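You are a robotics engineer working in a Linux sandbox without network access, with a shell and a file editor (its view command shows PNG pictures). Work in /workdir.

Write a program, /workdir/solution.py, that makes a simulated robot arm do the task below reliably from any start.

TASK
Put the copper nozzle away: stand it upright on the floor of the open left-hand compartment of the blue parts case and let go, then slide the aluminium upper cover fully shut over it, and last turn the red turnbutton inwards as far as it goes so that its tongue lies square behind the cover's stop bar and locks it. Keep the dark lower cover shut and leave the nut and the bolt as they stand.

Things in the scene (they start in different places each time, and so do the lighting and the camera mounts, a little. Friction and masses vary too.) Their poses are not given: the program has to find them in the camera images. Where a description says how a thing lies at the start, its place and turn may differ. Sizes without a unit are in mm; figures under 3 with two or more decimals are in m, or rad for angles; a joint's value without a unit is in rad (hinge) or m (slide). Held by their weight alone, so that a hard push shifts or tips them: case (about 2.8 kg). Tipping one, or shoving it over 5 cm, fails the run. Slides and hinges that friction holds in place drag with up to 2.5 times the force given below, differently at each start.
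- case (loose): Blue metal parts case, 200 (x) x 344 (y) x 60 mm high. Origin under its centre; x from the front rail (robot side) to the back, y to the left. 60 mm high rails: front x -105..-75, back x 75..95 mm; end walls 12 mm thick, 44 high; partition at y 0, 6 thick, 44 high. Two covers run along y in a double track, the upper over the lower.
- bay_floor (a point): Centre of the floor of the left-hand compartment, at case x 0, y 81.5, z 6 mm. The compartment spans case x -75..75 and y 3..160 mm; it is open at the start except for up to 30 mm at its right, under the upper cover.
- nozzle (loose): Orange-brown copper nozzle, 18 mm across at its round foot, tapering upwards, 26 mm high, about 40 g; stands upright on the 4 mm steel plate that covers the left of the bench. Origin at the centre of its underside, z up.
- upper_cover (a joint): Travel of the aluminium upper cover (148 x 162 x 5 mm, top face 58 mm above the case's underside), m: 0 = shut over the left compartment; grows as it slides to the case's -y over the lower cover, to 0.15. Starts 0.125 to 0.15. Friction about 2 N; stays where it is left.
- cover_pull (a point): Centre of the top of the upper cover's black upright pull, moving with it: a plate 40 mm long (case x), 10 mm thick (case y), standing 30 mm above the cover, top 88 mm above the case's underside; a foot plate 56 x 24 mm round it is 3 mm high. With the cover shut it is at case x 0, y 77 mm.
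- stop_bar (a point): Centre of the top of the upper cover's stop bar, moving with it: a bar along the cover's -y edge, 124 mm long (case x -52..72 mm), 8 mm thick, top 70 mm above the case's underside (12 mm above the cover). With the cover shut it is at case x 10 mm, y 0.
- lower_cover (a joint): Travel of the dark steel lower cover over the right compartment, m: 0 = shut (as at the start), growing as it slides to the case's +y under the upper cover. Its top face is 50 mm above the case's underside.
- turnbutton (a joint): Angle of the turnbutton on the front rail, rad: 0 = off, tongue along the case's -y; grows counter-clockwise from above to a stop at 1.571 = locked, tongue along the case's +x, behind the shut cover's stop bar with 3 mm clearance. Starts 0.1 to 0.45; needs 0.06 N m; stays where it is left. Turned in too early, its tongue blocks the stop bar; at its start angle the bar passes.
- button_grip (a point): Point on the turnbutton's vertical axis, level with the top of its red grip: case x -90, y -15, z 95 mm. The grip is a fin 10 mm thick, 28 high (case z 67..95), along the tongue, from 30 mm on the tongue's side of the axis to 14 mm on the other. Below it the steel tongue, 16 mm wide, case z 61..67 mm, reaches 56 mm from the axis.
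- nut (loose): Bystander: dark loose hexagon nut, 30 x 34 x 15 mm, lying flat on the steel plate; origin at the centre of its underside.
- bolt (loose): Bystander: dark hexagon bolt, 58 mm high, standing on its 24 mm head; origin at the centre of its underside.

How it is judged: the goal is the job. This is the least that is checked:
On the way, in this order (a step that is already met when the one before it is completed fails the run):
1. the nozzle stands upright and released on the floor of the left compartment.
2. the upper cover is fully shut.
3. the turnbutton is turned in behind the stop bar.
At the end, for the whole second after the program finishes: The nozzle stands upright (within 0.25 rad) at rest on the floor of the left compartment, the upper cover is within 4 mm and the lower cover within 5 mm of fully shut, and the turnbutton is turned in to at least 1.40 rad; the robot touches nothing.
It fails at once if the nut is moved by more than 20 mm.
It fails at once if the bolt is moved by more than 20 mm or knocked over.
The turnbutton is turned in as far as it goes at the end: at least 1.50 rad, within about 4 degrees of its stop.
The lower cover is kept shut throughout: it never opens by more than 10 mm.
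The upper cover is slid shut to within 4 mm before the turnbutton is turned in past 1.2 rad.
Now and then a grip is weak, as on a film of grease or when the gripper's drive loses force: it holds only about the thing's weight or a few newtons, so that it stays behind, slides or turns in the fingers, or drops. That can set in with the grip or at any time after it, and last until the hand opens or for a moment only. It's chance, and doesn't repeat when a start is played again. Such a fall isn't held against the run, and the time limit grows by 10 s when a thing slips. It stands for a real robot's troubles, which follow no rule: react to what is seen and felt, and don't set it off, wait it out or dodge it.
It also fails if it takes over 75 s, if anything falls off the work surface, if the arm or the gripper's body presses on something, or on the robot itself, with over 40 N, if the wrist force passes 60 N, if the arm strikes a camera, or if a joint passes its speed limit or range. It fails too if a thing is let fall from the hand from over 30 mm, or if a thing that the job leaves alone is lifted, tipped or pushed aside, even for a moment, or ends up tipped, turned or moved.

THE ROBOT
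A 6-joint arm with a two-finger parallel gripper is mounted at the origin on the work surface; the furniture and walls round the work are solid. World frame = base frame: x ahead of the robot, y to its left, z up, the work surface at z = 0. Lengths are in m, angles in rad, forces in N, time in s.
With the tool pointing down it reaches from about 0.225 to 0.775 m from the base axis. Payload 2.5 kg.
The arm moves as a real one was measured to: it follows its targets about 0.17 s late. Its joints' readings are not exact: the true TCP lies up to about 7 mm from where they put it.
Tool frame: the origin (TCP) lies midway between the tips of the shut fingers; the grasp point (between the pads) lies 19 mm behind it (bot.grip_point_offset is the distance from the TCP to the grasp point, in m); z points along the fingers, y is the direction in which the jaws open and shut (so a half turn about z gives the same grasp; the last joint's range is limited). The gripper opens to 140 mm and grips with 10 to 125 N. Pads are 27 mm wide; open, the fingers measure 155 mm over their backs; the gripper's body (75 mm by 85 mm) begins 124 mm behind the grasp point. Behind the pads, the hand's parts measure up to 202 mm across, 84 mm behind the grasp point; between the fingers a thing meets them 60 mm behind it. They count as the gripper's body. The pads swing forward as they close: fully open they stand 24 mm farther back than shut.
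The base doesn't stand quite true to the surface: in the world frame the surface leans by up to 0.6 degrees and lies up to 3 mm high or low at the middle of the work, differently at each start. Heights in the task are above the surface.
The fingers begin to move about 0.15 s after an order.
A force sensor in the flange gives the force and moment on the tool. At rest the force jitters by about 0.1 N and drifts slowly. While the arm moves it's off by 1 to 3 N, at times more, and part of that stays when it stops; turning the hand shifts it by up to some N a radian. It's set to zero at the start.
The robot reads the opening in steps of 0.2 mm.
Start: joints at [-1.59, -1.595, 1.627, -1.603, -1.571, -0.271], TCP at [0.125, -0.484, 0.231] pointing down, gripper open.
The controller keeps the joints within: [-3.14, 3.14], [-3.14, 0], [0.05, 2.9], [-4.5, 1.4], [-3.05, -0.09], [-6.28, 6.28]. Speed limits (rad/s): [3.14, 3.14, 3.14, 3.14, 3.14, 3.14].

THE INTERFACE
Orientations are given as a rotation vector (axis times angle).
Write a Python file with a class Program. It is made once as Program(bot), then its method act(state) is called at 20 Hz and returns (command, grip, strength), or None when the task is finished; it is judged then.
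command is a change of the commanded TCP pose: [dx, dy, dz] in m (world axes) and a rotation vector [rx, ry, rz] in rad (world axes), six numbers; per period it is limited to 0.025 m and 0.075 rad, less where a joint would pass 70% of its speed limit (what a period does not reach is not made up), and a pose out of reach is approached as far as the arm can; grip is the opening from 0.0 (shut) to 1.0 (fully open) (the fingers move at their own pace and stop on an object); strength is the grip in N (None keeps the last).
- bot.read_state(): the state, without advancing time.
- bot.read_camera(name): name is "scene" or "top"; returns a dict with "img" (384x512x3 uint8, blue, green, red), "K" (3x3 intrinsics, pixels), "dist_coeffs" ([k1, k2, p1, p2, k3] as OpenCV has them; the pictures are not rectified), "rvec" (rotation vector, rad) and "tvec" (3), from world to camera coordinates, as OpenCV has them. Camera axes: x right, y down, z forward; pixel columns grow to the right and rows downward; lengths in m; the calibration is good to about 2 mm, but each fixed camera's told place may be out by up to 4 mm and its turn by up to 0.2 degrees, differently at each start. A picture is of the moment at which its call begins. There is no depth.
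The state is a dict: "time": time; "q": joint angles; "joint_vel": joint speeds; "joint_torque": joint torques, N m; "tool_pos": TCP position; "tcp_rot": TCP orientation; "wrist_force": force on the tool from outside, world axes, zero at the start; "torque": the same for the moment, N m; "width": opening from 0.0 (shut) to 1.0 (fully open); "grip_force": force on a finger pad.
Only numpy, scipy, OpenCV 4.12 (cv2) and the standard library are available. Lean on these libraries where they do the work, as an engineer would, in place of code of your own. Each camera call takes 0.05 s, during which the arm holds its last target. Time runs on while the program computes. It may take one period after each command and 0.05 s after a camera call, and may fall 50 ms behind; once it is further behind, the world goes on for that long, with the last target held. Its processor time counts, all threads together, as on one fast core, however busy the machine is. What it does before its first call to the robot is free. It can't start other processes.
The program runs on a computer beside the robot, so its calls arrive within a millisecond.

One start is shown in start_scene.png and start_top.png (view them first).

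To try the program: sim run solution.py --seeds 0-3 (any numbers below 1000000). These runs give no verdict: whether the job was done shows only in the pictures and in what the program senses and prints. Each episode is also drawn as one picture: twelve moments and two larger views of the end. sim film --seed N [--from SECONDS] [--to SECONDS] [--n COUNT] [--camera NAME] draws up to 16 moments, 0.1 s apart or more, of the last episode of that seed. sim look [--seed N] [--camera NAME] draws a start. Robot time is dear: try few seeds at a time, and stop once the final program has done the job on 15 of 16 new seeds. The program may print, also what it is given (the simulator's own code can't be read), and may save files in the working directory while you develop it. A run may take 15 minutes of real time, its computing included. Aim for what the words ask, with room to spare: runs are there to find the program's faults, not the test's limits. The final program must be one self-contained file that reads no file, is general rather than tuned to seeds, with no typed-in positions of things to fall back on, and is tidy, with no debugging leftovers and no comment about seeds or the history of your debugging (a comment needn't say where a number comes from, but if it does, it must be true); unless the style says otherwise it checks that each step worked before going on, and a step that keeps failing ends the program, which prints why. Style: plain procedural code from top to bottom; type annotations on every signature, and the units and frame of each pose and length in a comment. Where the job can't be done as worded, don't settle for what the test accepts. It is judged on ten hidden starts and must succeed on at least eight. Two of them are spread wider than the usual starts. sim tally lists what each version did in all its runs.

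View /workdir/start_scene.png

View /workdir/start_top.png

```bash
cd /workdir; ls -la; sim --help; nproc; python3 -c "import sys; print(sys.version)"
```

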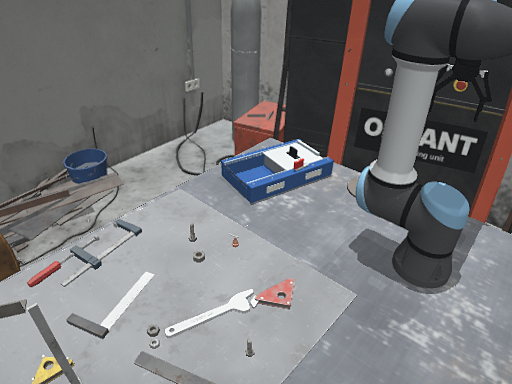

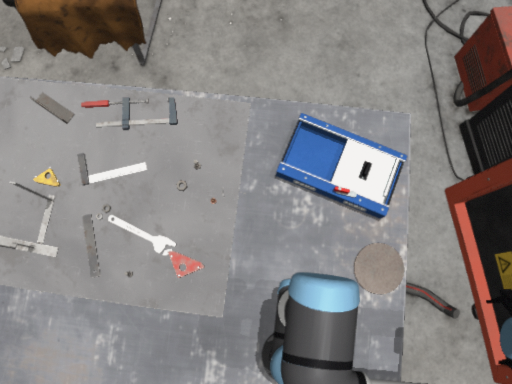

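```text
total 556
drwxr-xr-x  3 agent agent   4096 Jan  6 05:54 .
drwxr-xr-x 23 root  root    4096 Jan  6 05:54 ..
drwxr-xr-x  2 agent agent   4096 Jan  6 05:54 pics
-rw-r--r--  1 agent agent 288004 Jan  1  1970 start_scene.png
-rw-r--r--  1 agent agent 262538 Jan  1  1970 start_top.png
usage: sim [-h] {run,look,film,tally} ...

positional arguments:
  {run,look,film,tally}

options:
  -h, --help            show this help message and exit
4
3.13.15 (main, Aug  5 2026, 12:25:43) [GCC 15.3.0]
```

```bash
cd /workdir; for c in run look film tally; do sim $c --help; done; ls pics; python3 -c "import cv2,scipy,numpy;print(cv2.__version__,scipy.__version__,numpy.__version__)"; python3 -c "import matplotlib"
cat > cap.py <<'E'
import pickle, numpy as np, os, time
class Program:
    def __init__(s,bot):
        d={n:bot.read_camera(n) for n in ("scene","top")}
        d['top2']=bot.read_camera('top')
        d['state']=bot.read_state()
        os.makedirs('data',exist_ok=True)
        n=len(os.listdir('data'))
        pickle.dump(d,open(f'data/{time.time():.3f}.pkl','wb'))
        print(bot.grip_point_offset,d['state'])
        for n in ("scene","top"): print({k:v for k,v in d[n].items() if k!='img'})
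    def act(s,st): return None
E
sim run cap.py --seeds 0-1; ls data pics
```

```text
usage: sim run [-h] [--seeds SEEDS] [--film] program

positional arguments:
  program

options:
  -h, --help     show this help message and exit
  --seeds SEEDS
  --film
usage: sim look [-h] [--seed SEED] [--camera CAMERA]

options:
  -h, --help       show this help message and exit
  --seed SEED
  --camera CAMERA
usage: sim film [-h] [--seed SEED] [--from START] [--to STOP] [--n N]
                [--camera CAMERA]

options:
  -h, --help       show this help message and exit
  --seed SEED
  --from START
  --to STOP
  --n N
  --camera CAMERA
usage: sim tally [-h] [program]

positional arguments:
  program

options:
  -h, --help  show this help message and exit
4.12.0 1.16.1 2.3.5
seed 0: ran (1.45 s)
  peaks (forces smoothed over 0.04 s; joint_speed as a share of its limit): {'wrist_N': 0.02, 'joint_speed': 0.0}
  printed:
    0.0188 {'time': 0.15, 'q': array([-1.590312, -1.594488,  1.6272  , -1.6035  , -1.5708  , -0.271296]), 'joint_vel': array([ 0.0004181 ,  0.00109439, -0.002034  , -0.00105255,  0.00021979,
           -0.00101597]), 'joint_torque': array([-6.31603051e-02, -2.25856432e+01, -2.36759025e+01, -2.64038792e+00,
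           -1.25577085e-02,  1.42286112e-02]), 'tool_pos': array([ 0.12457274, -0.48424258,  0.23119308]), 'tcp_rot': array([-2.48277762e+00,  1.92493935e+00,  1.24390426e-05]), 'wrist_force': array([-0.0378276 ,  0.13382607, -0.10487192]), 'torque': array([-0.00582747,  0.00326588,  0.01213473]), 'grip_force': 0.0, 'width': 1.0003499999999999}
    {'K': array([[366.34653083,   0.        , 253.26051707],
           [  0.        , 366.34653083, 189.6906848 ],
           [  0.        ,   0.        ,   1.        ]]), 'dist_coeffs': array([-0.11419782,  0.        ,  0.        ,  0.        ,  0.        ]), 'rvec': array([ 0.81302337, -2.40322678,  1.22959382]), 'tvec': array([0.41855928, 0.16481709, 0.93627235])}
    {'K': array([[469.37516238,   0.        , 254.09137798],
           [  0.        , 469.37516238, 182.28619068],
           [  0.        ,   0.        ,   1.        ]]), 'dist_coeffs': array([-0.11867301,  0.        ,  0.        ,  0.        ,  0.        ]), 'rvec': array([ 2.10094038, -2.107648  ,  0.22647053]), 'tvec': array([0.14500373, 0.47918347, 1.29595529])}
seed 1: ran (1.45 s)
  peaks (forces smoothed over 0.04 s; joint_speed as a share of its limit): {'wrist_N': 0.03, 'joint_speed': 0.0}
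  printed:
    0.0188 {'time': 0.15, 'q': array([-1.590312, -1.594512,  1.6272  , -1.6035  , -1.5708  , -0.271308]), 'joint_vel': array([ 0.00025452, -0.00099807, -0.00098702, -0.00034248,  0.00085013,
            0.00146418]), 'joint_torque': array([ 1.84399200e-01, -2.27900615e+01, -2.36754060e+01, -2.60029071e+00,
            3.45586815e-02,  8.65117752e-03]), 'tool_pos': array([ 0.12457277, -0.48424094,  0.23120464]), 'tcp_rot': array([ 2.48278104e+00, -1.92491816e+00,  1.00742589e-05]), 'wrist_force': array([ 0.13652636, -0.05273359,  0.00589103]), 'torque': array([ 0.00804893, -0.00034943,  0.00019826]), 'grip_force': 0.0, 'width': 1.0003499999999999}
    {'K': array([[366.34653083,   0.        , 253.26051707],
           [  0.        , 366.34653083, 189.6906848 ],
           [  0.        ,   0.        ,   1.        ]]), 'dist_coeffs': array([-0.11419782,  0.        ,  0.        ,  0.        ,  0.        ]), 'rvec': array([ 0.88685399, -2.38252722,  1.22887313]), 'tvec': array([0.46011422, 0.18242729, 0.93160792])}
    {'K': array([[469.37516238,   0.        , 254.09137798],
           [  0.        , 469.37516238, 182.28619068],
           [  0.        ,   0.        ,   1.        ]]), 'dist_coeffs': array([-0.11867301,  0.        ,  0.        ,  0.        ,  0.        ]), 'rvec': array([ 2.10736431, -2.1467604 ,  0.20541302]), 'tvec': array([0.13232361, 0.44714365, 1.30656967])}
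2 run
data:
1799214923.255.pkl
1799214923.321.pkl

pics:
Traceback (most recent call last):
  File "<string>", line 1, in <module>
    import matplotlib
ModuleNotFoundError: No module named 'matplotlib'
```

```bash
cd /workdir; sed -i '/print/d' cap.py; sim run cap.py --seeds 2-13 | grep -c ran; ls data pics . ; cat > util.py <<'E'
import pickle,glob,cv2,numpy as np
D=[pickle.load(open(f,'rb')) for f in sorted(glob.glob('data/*.pkl'))]
def grid(ims,c):
    while len(ims)%c: ims=ims+[ims[0]*0]
    return np.vstack([np.hstack(ims[i:i+c]) for i in range(0,len(ims),c)])
E
python3 -c "
from util import *
cv2.imwrite('a.png',grid([d['top']['img'] for d in D[:12]],4));cv2.imwrite('b.png',grid([d['scene']['img'] for d in D[:12]],4))
for n in ('top','scene'):
  for d in D[:4]:
    c=d[n];R=cv2.Rodrigues(c['rvec'])[0];print(-R.T@c['tvec'])
print(np.std(D[0]['top']['img'].astype(float)-D[0]['top2']['img']))
"
```

View /workdir/a.png

View /workdir/b.png

```text
12
.:
cap.py
data
pics
start_scene.png
start_top.png

data:
1799214923.255.pkl
1799214923.321.pkl
1799214947.410.pkl
1799214948.548.pkl
1799214949.269.pkl
1799214949.752.pkl
1799214959.455.pkl
1799214961.205.pkl
1799214962.530.pkl
1799214963.175.pkl
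1799214969.988.pkl
1799214971.743.pkl
1799214973.476.pkl
1799214973.912.pkl

pics:
[0.2007608  0.13555111 1.36597667]
[0.18744607 0.1386264  1.36959472]
[0.17572831 0.12370232 1.38072333]
[0.17153162 0.11859166 1.38939256]
[-0.07602034  0.79597958  0.68812465]
[-0.0968895   0.77399569  0.68593407]
[-0.09898571  0.78512777  0.688242  ]
[-0.10224914  0.77109456  0.69301876]
1.235946553953916
```

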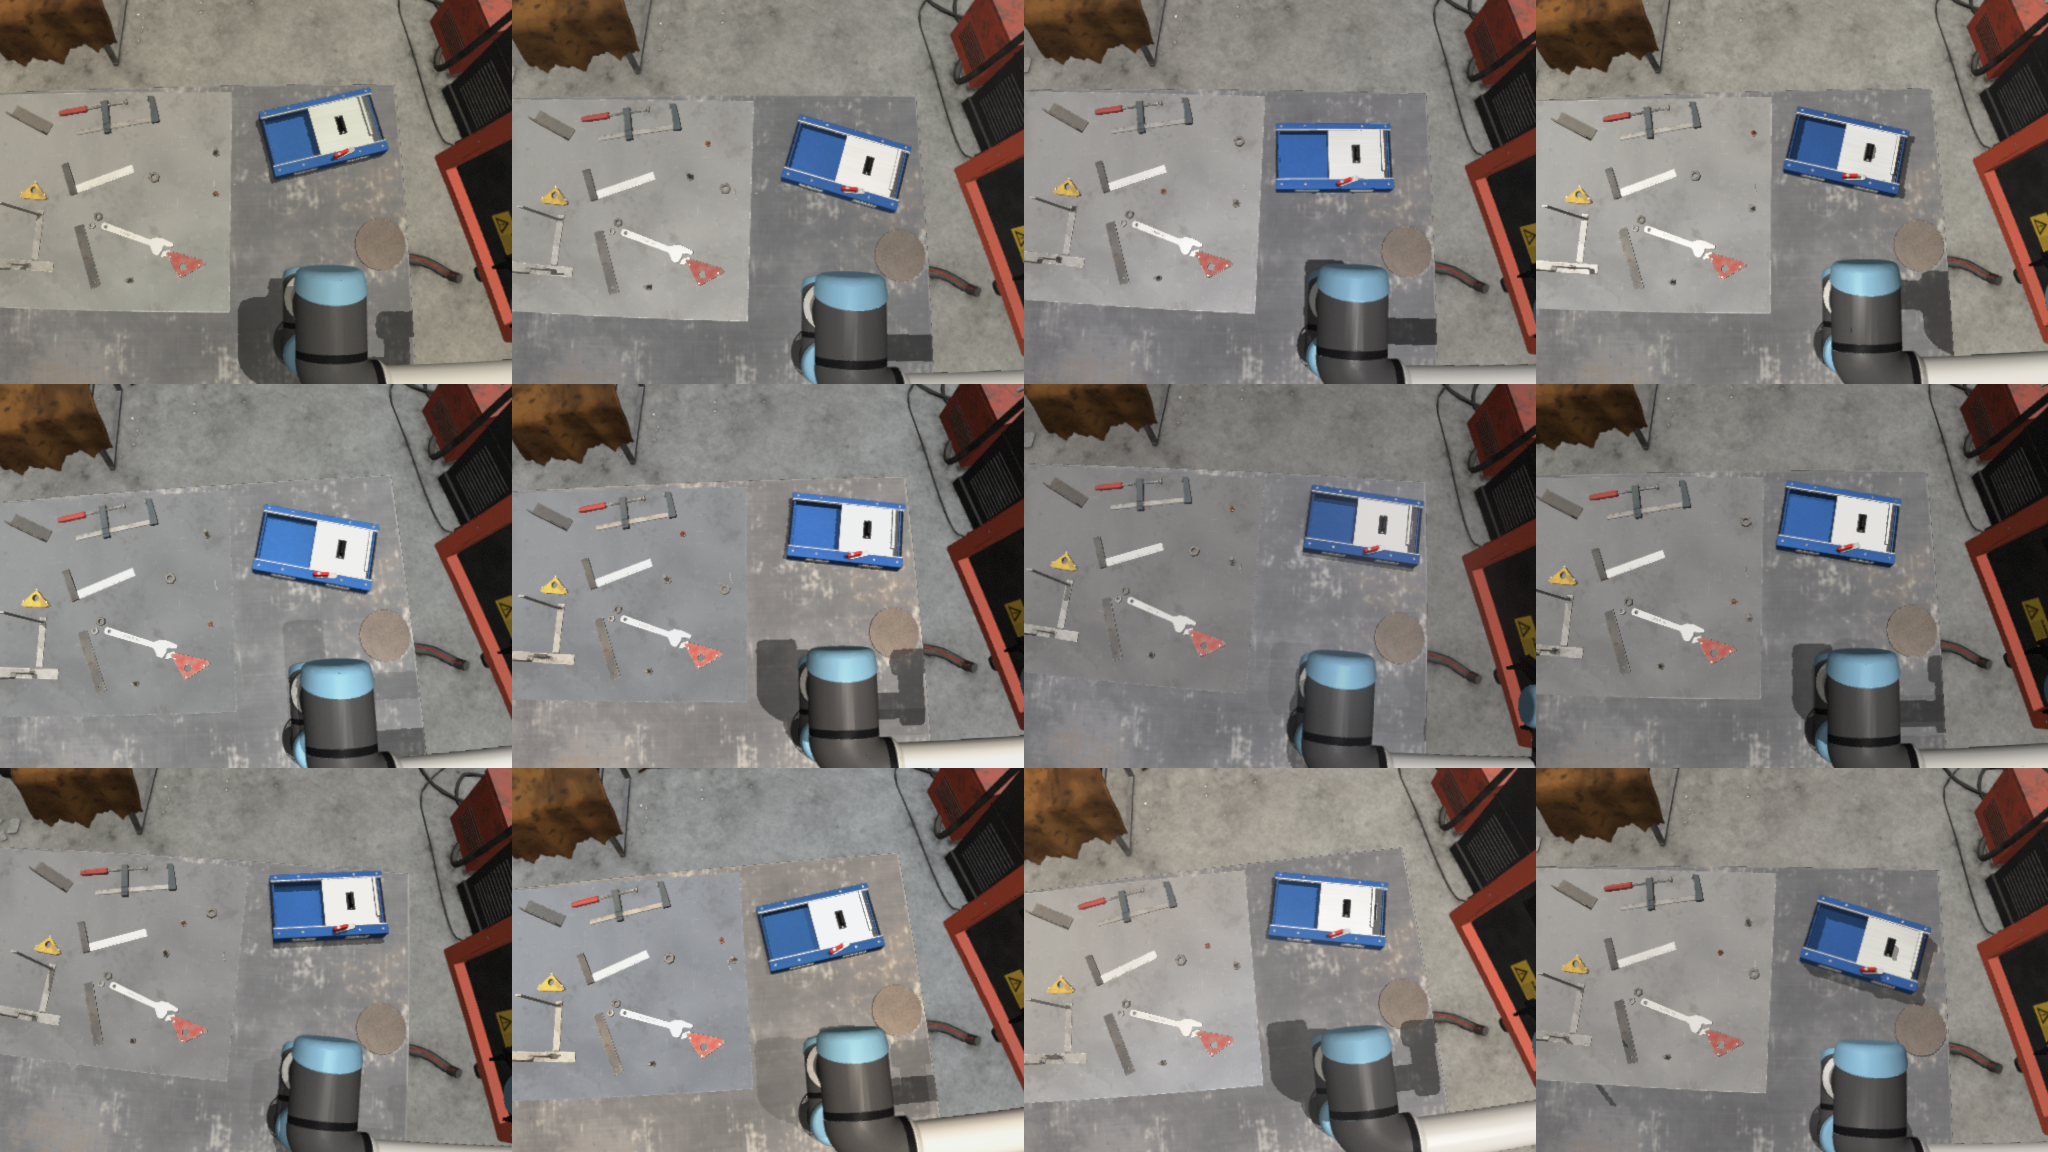

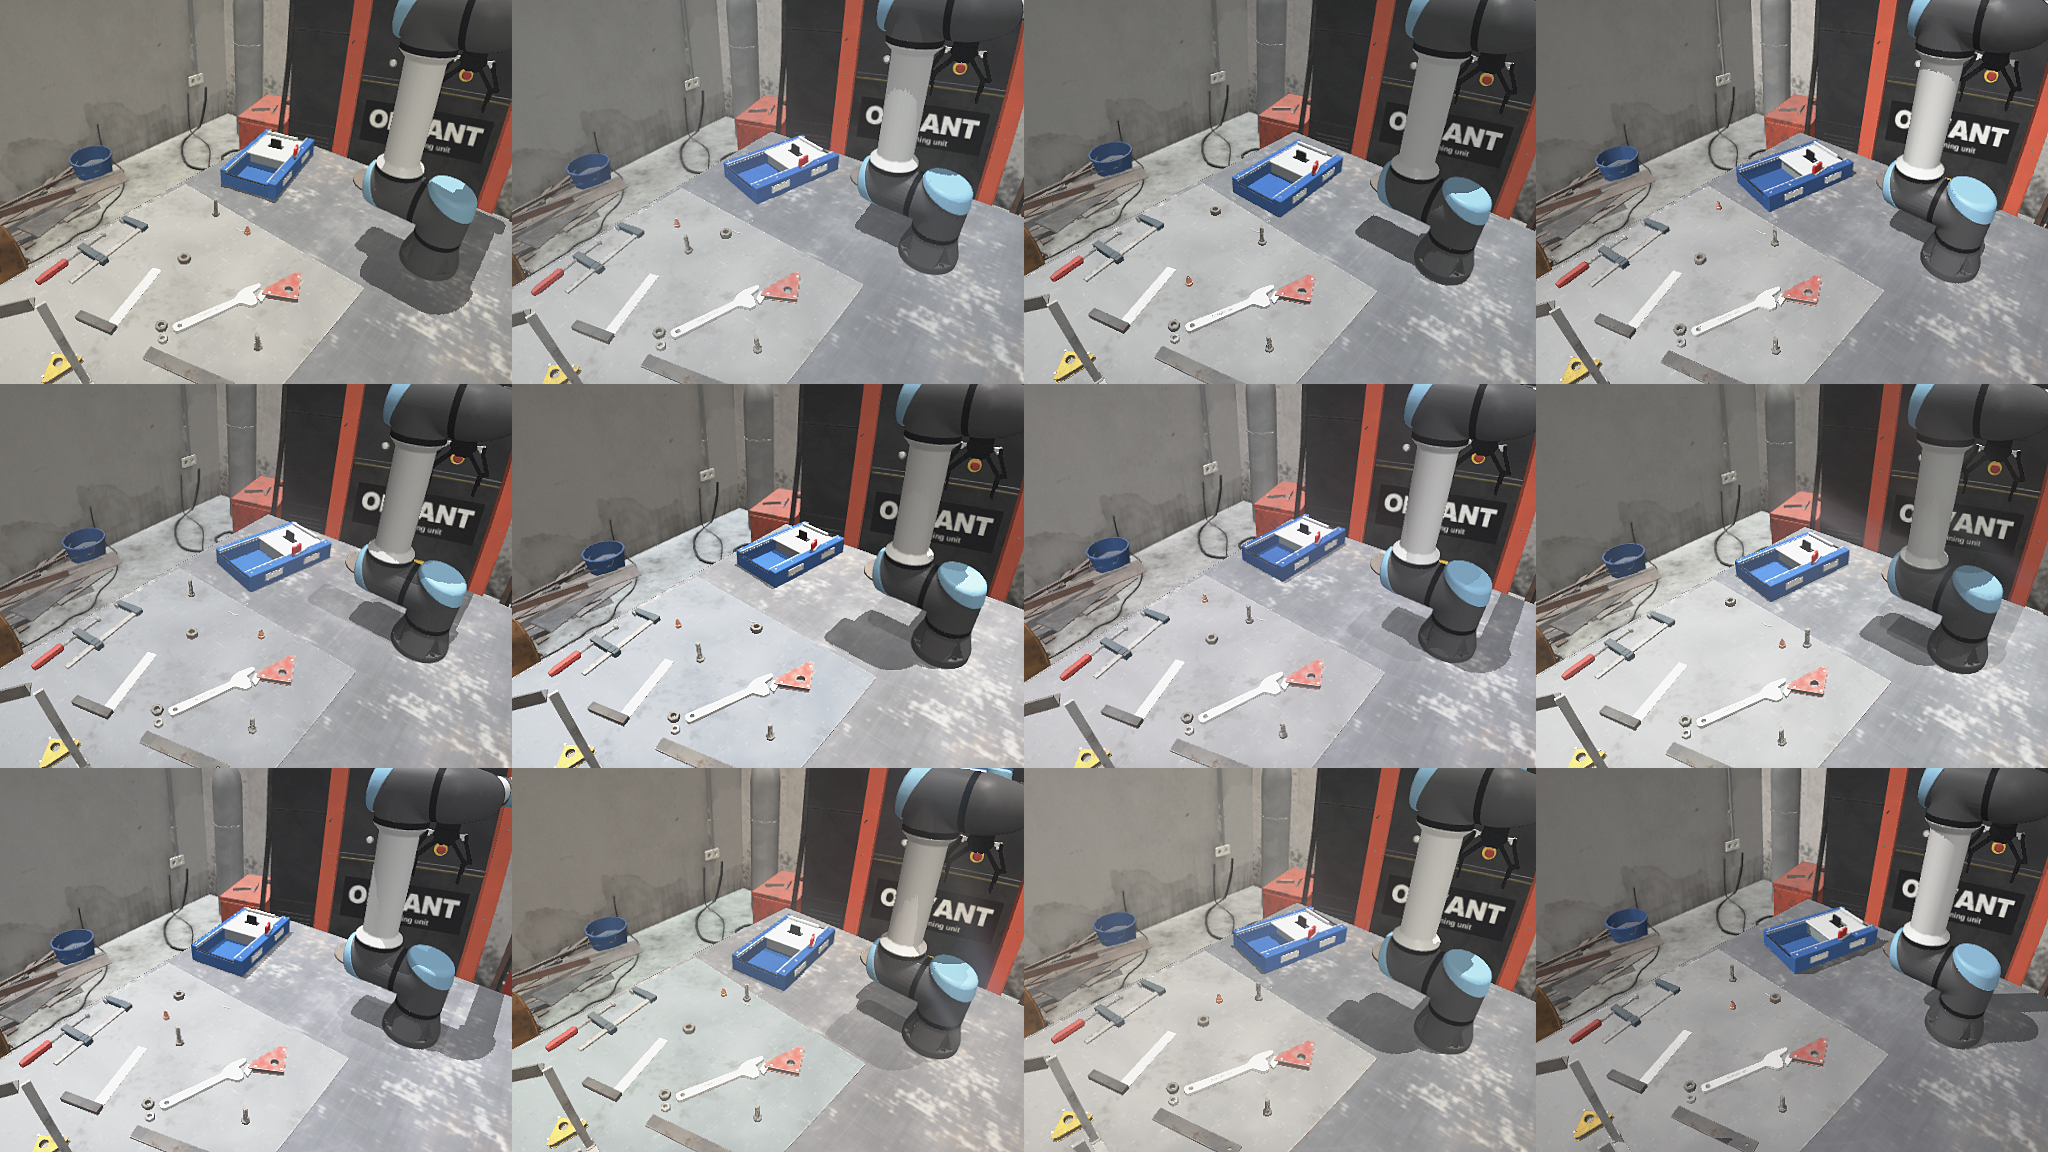

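```bash
cd /workdir; cat >> util.py <<'E'
def proj(c,P): return cv2.projectPoints(np.asarray(P,float).reshape(-1,3),c['rvec'],c['tvec'],c['K'],c['dist_coeffs'])[0].reshape(-1,2)
def ortho(c,z,x0,x1,y0,y1,res=0.001):
    X,Y=np.meshgrid(np.arange(x1,x0,-res),np.arange(y1,y0,-res),indexing='ij')
    uv=proj(c,np.c_[X.ravel(),Y.ravel(),np.full(X.size,z)]).astype(np.float32).reshape(*X.shape,2)
    return cv2.remap(c['img'],uv,None,cv2.INTER_CUBIC)
def crop(c,P,w,h,s):
    u=proj(c,P)[0]; return cv2.resize(cv2.getRectSubPix(c['img'],(w,h),(float(round(u[0]))+.5,float(round(u[1]))+.5)),None,fx=s,fy=s,interpolation=cv2.INTER_CUBIC)
E
python3 -c "
from util import *
cv2.imwrite('a.png',grid([crop(D[i][n],[.55,-.2,.05],160,110,6) for i in (0,2,6) for n in ('top','scene')],2))
cv2.imwrite('b.png',grid([ortho(D[i]['top'],0.01,0.1,0.8,-.5,.5) for i in (0,2,6,9)],2))
"
```

View /workdir/a.png

View /workdir/b.png

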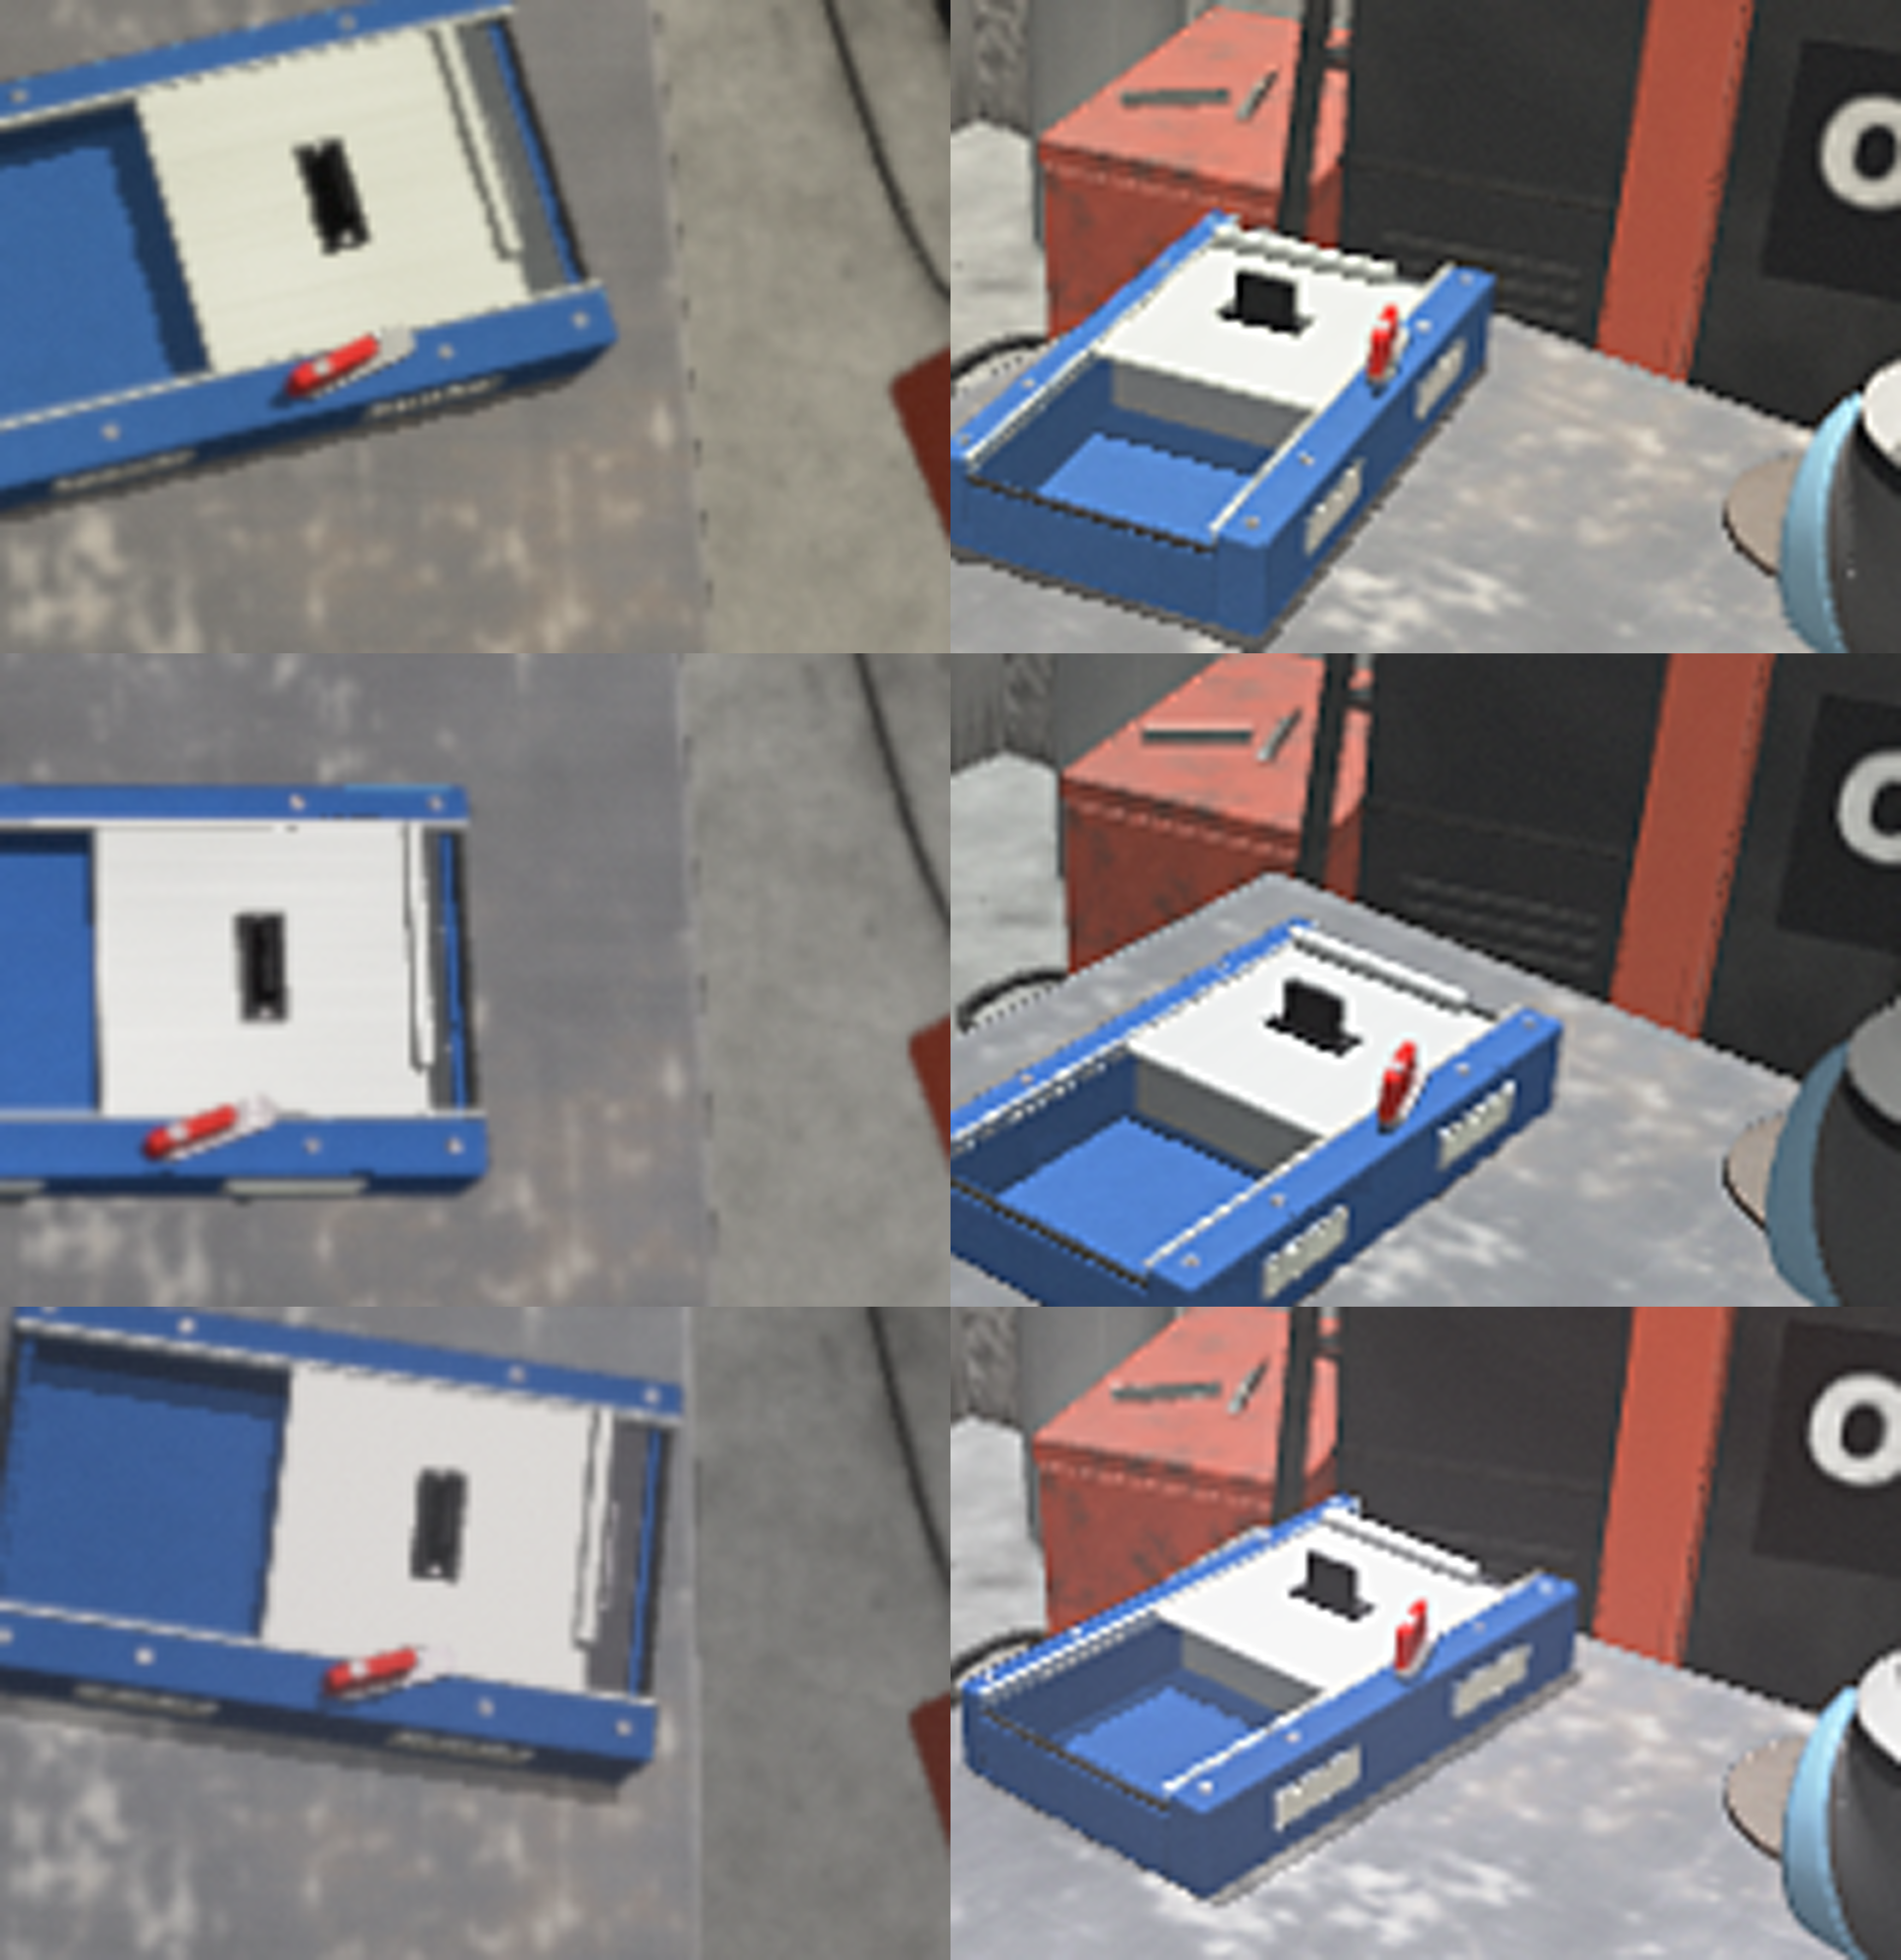

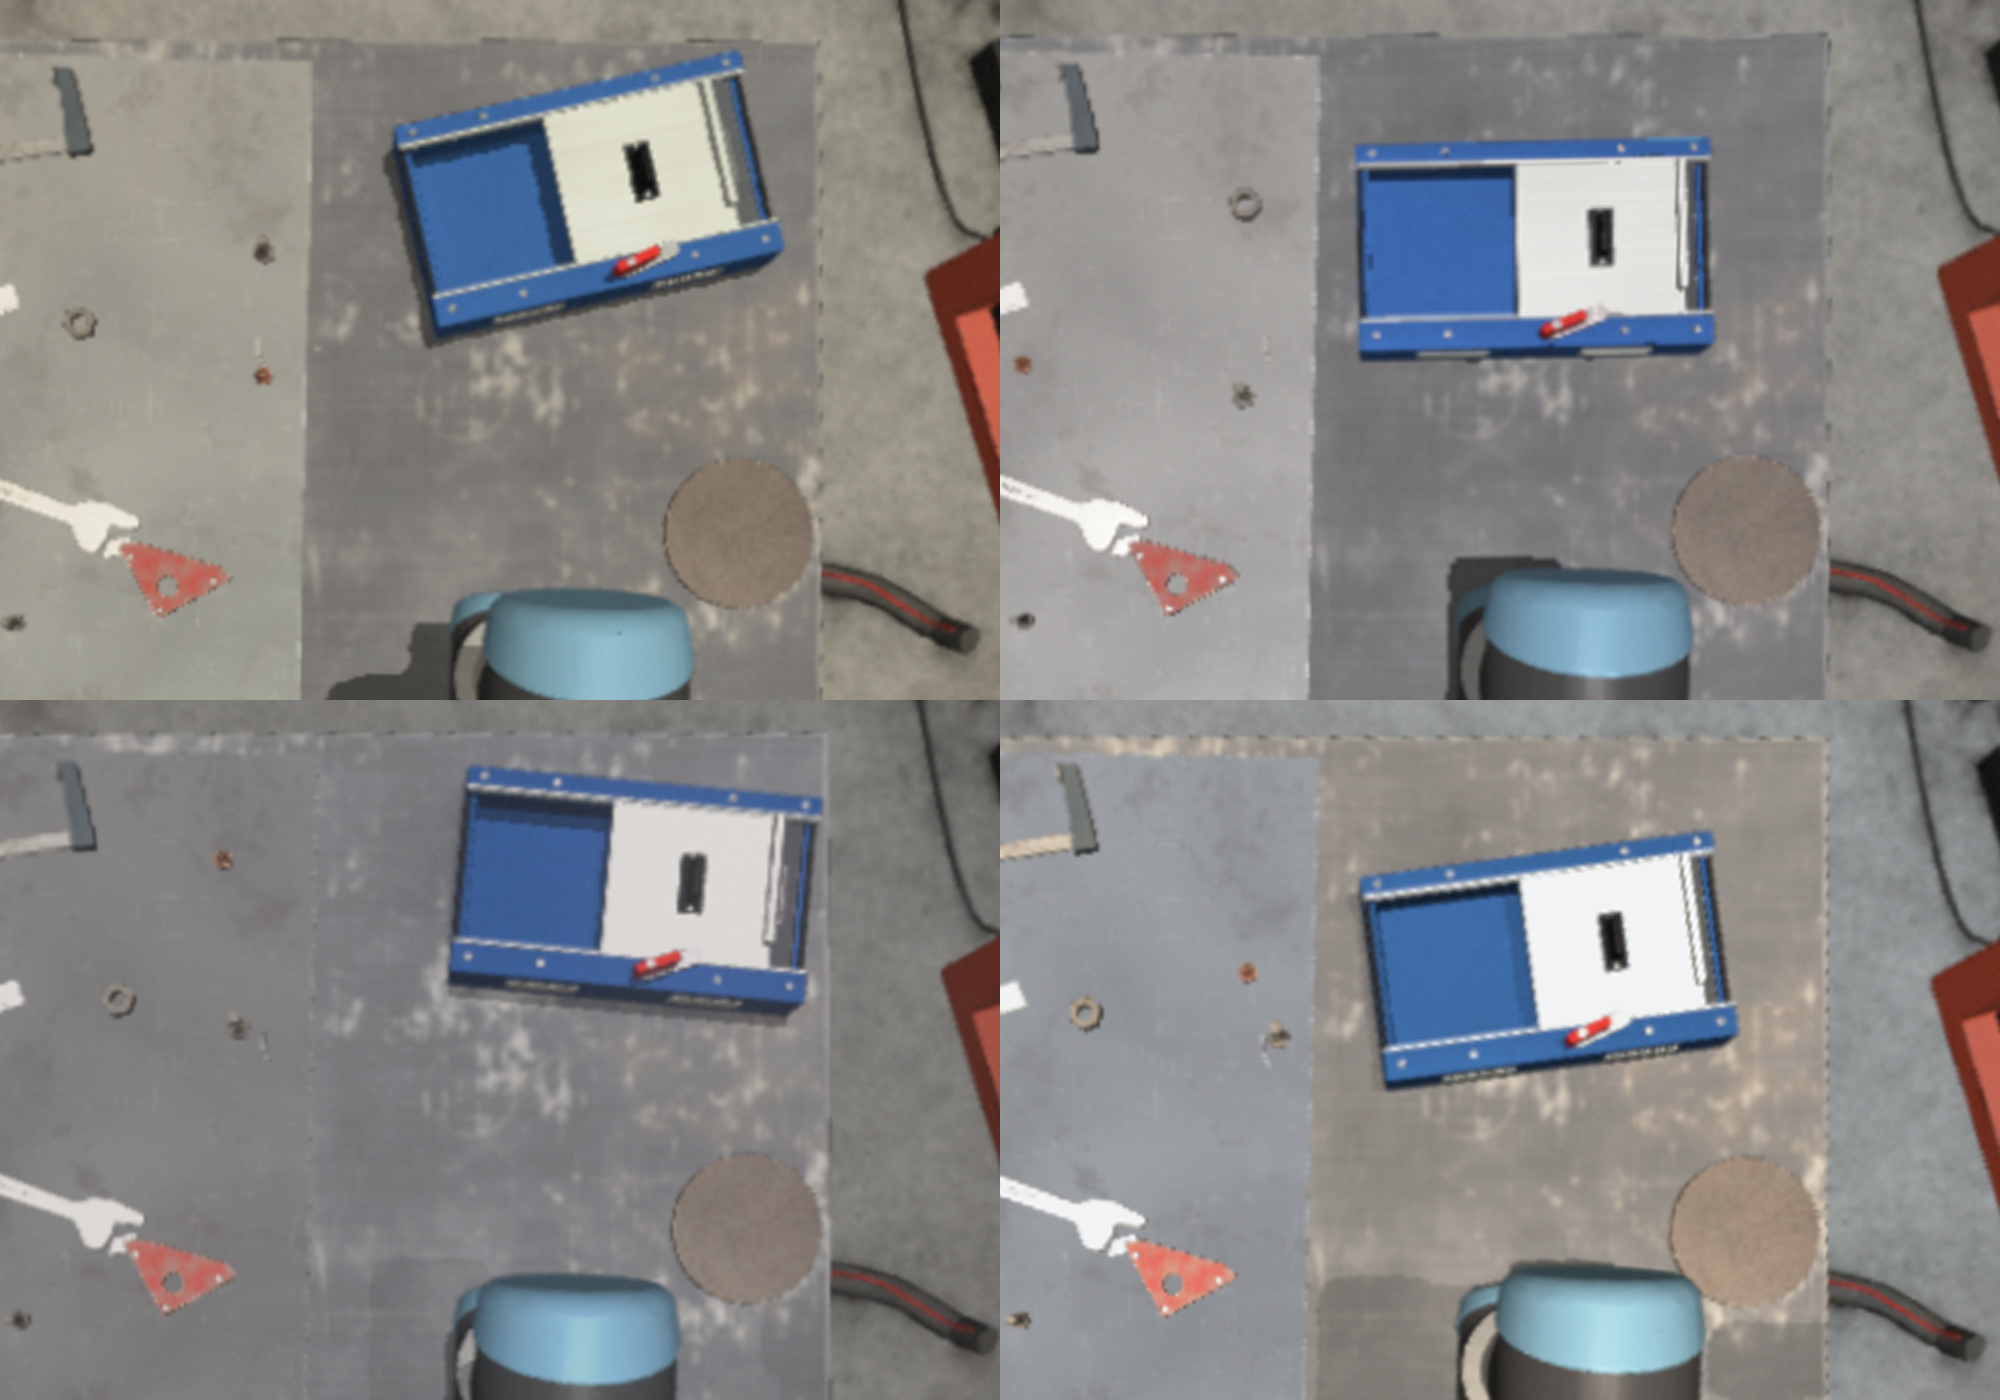

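```bash
cd /workdir; cat > t1.py <<'E'
from util import *
def back(c,uv,z):
    R=cv2.Rodrigues(c['rvec'])[0];o=-R.T@c['tvec']
    n=cv2.undistortPoints(np.asarray(uv,float).reshape(-1,1,2),c['K'],c['dist_coeffs']).reshape(-1,2)
    d=np.c_[n,np.ones(len(n))]@R
    return o+d*((z-o[2])/d[:,2:])
ims=[];ims2=[]
for d in D:
    o=ortho(d['top'],0.014,0.33,0.75,0.18,0.55)
    lab=cv2.GaussianBlur(cv2.cvtColor(o,cv2.COLOR_BGR2LAB)[...,1].astype(np.float32),(0,0),3)
    i,j=np.unravel_index(lab.argmax(),lab.shape);P=[.75-i*.001,.55-j*.001,.014]
    print(np.round(P,3),lab.max()-np.median(lab))
    ims+= [crop(d['scene'],P,24,24,10)];ims2+=[crop(d['top'],P,24,24,10)]
cv2.imwrite('a.png',grid(ims+ims2,7))
ims=[]
for d in D:
    o=ortho(d['top'],0.06,0.3,0.85,-.4,.25)
    f=o.astype(float);m=((f[...,0]-f[...,2])/(f.sum(2)+30)>.13).astype(np.uint8)
    m=cv2.morphologyEx(m,cv2.MORPH_CLOSE,np.ones((15,15)))
    c=max(cv2.findContours(m,0,1)[0],key=cv2.contourArea);(u,v),(w,h),a=cv2.minAreaRect(c)
    if w<h:w,h,a=h,w,a-90
    print(round(.85-v/1e3,3),round(.25-u/1e3,3),w,h,a)
    M=cv2.getRotationMatrix2D((u,v),a,2);M[:,2]+=np.array([400-u,260-v])
    ims.append(cv2.warpAffine(o,M,(800,520),flags=cv2.INTER_CUBIC))
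cv2.imwrite('b.png',grid(ims[:5]+[np.mean(ims,0).astype(np.uint8)],2))
E
python3 t1.py
```

View /workdir/a.png

View /workdir/b.png

```text
[0.422 0.235 0.014] 11.90329
[0.609 0.321 0.014] 13.049652
[0.435 0.476 0.014] 11.974396
[0.628 0.244 0.014] 12.815956
[0.331 0.262 0.014] 9.79039
[0.592 0.382 0.014] 14.330002
[0.637 0.278 0.014] 8.668457
[0.362 0.269 0.014] 9.728439
[0.548 0.371 0.014] 11.055702
[0.524 0.253 0.014] 15.080124
[0.514 0.321 0.014] 13.768921
[0.481 0.343 0.014] 10.558289
[0.449 0.342 0.014] 12.089035
[0.361 0.306 0.014] 11.939713
0.591 -0.079 346.1563415527344 207.69378662109375 -12.622467041015625
0.535 -0.089 343.78009033203125 210.47213745117188 16.95531463623047
0.538 -0.029 342.8481140136719 208.4342041015625 -1.1632080078125
0.552 -0.037 343.3266906738281 209.53359985351562 14.32271957397461
0.525 -0.06 342.91888427734375 208.72850036621094 14.790092468261719
0.569 -0.114 341.9742126464844 208.8139190673828 8.530765533447266
0.595 -0.126 343.02880859375 208.95855712890625 5.336319923400879
0.582 -0.036 343.7366638183594 211.71826171875 10.19150161743164
0.623 -0.064 344.8046875 211.27484130859375 -7.2207183837890625
0.527 -0.041 343.69171142578125 205.38241577148438 -7.594642639160156
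0.569 -0.053 342.75531005859375 209.99488830566406 12.656461715698242
0.502 -0.082 342.4407043457031 210.0045623779297 16.206899642944336
0.62 -0.101 344.46331787109375 213.81646728515625 11.68936824798584
0.567 -0.117 342.99664306640625 209.866943359375 8.890423774719238
```

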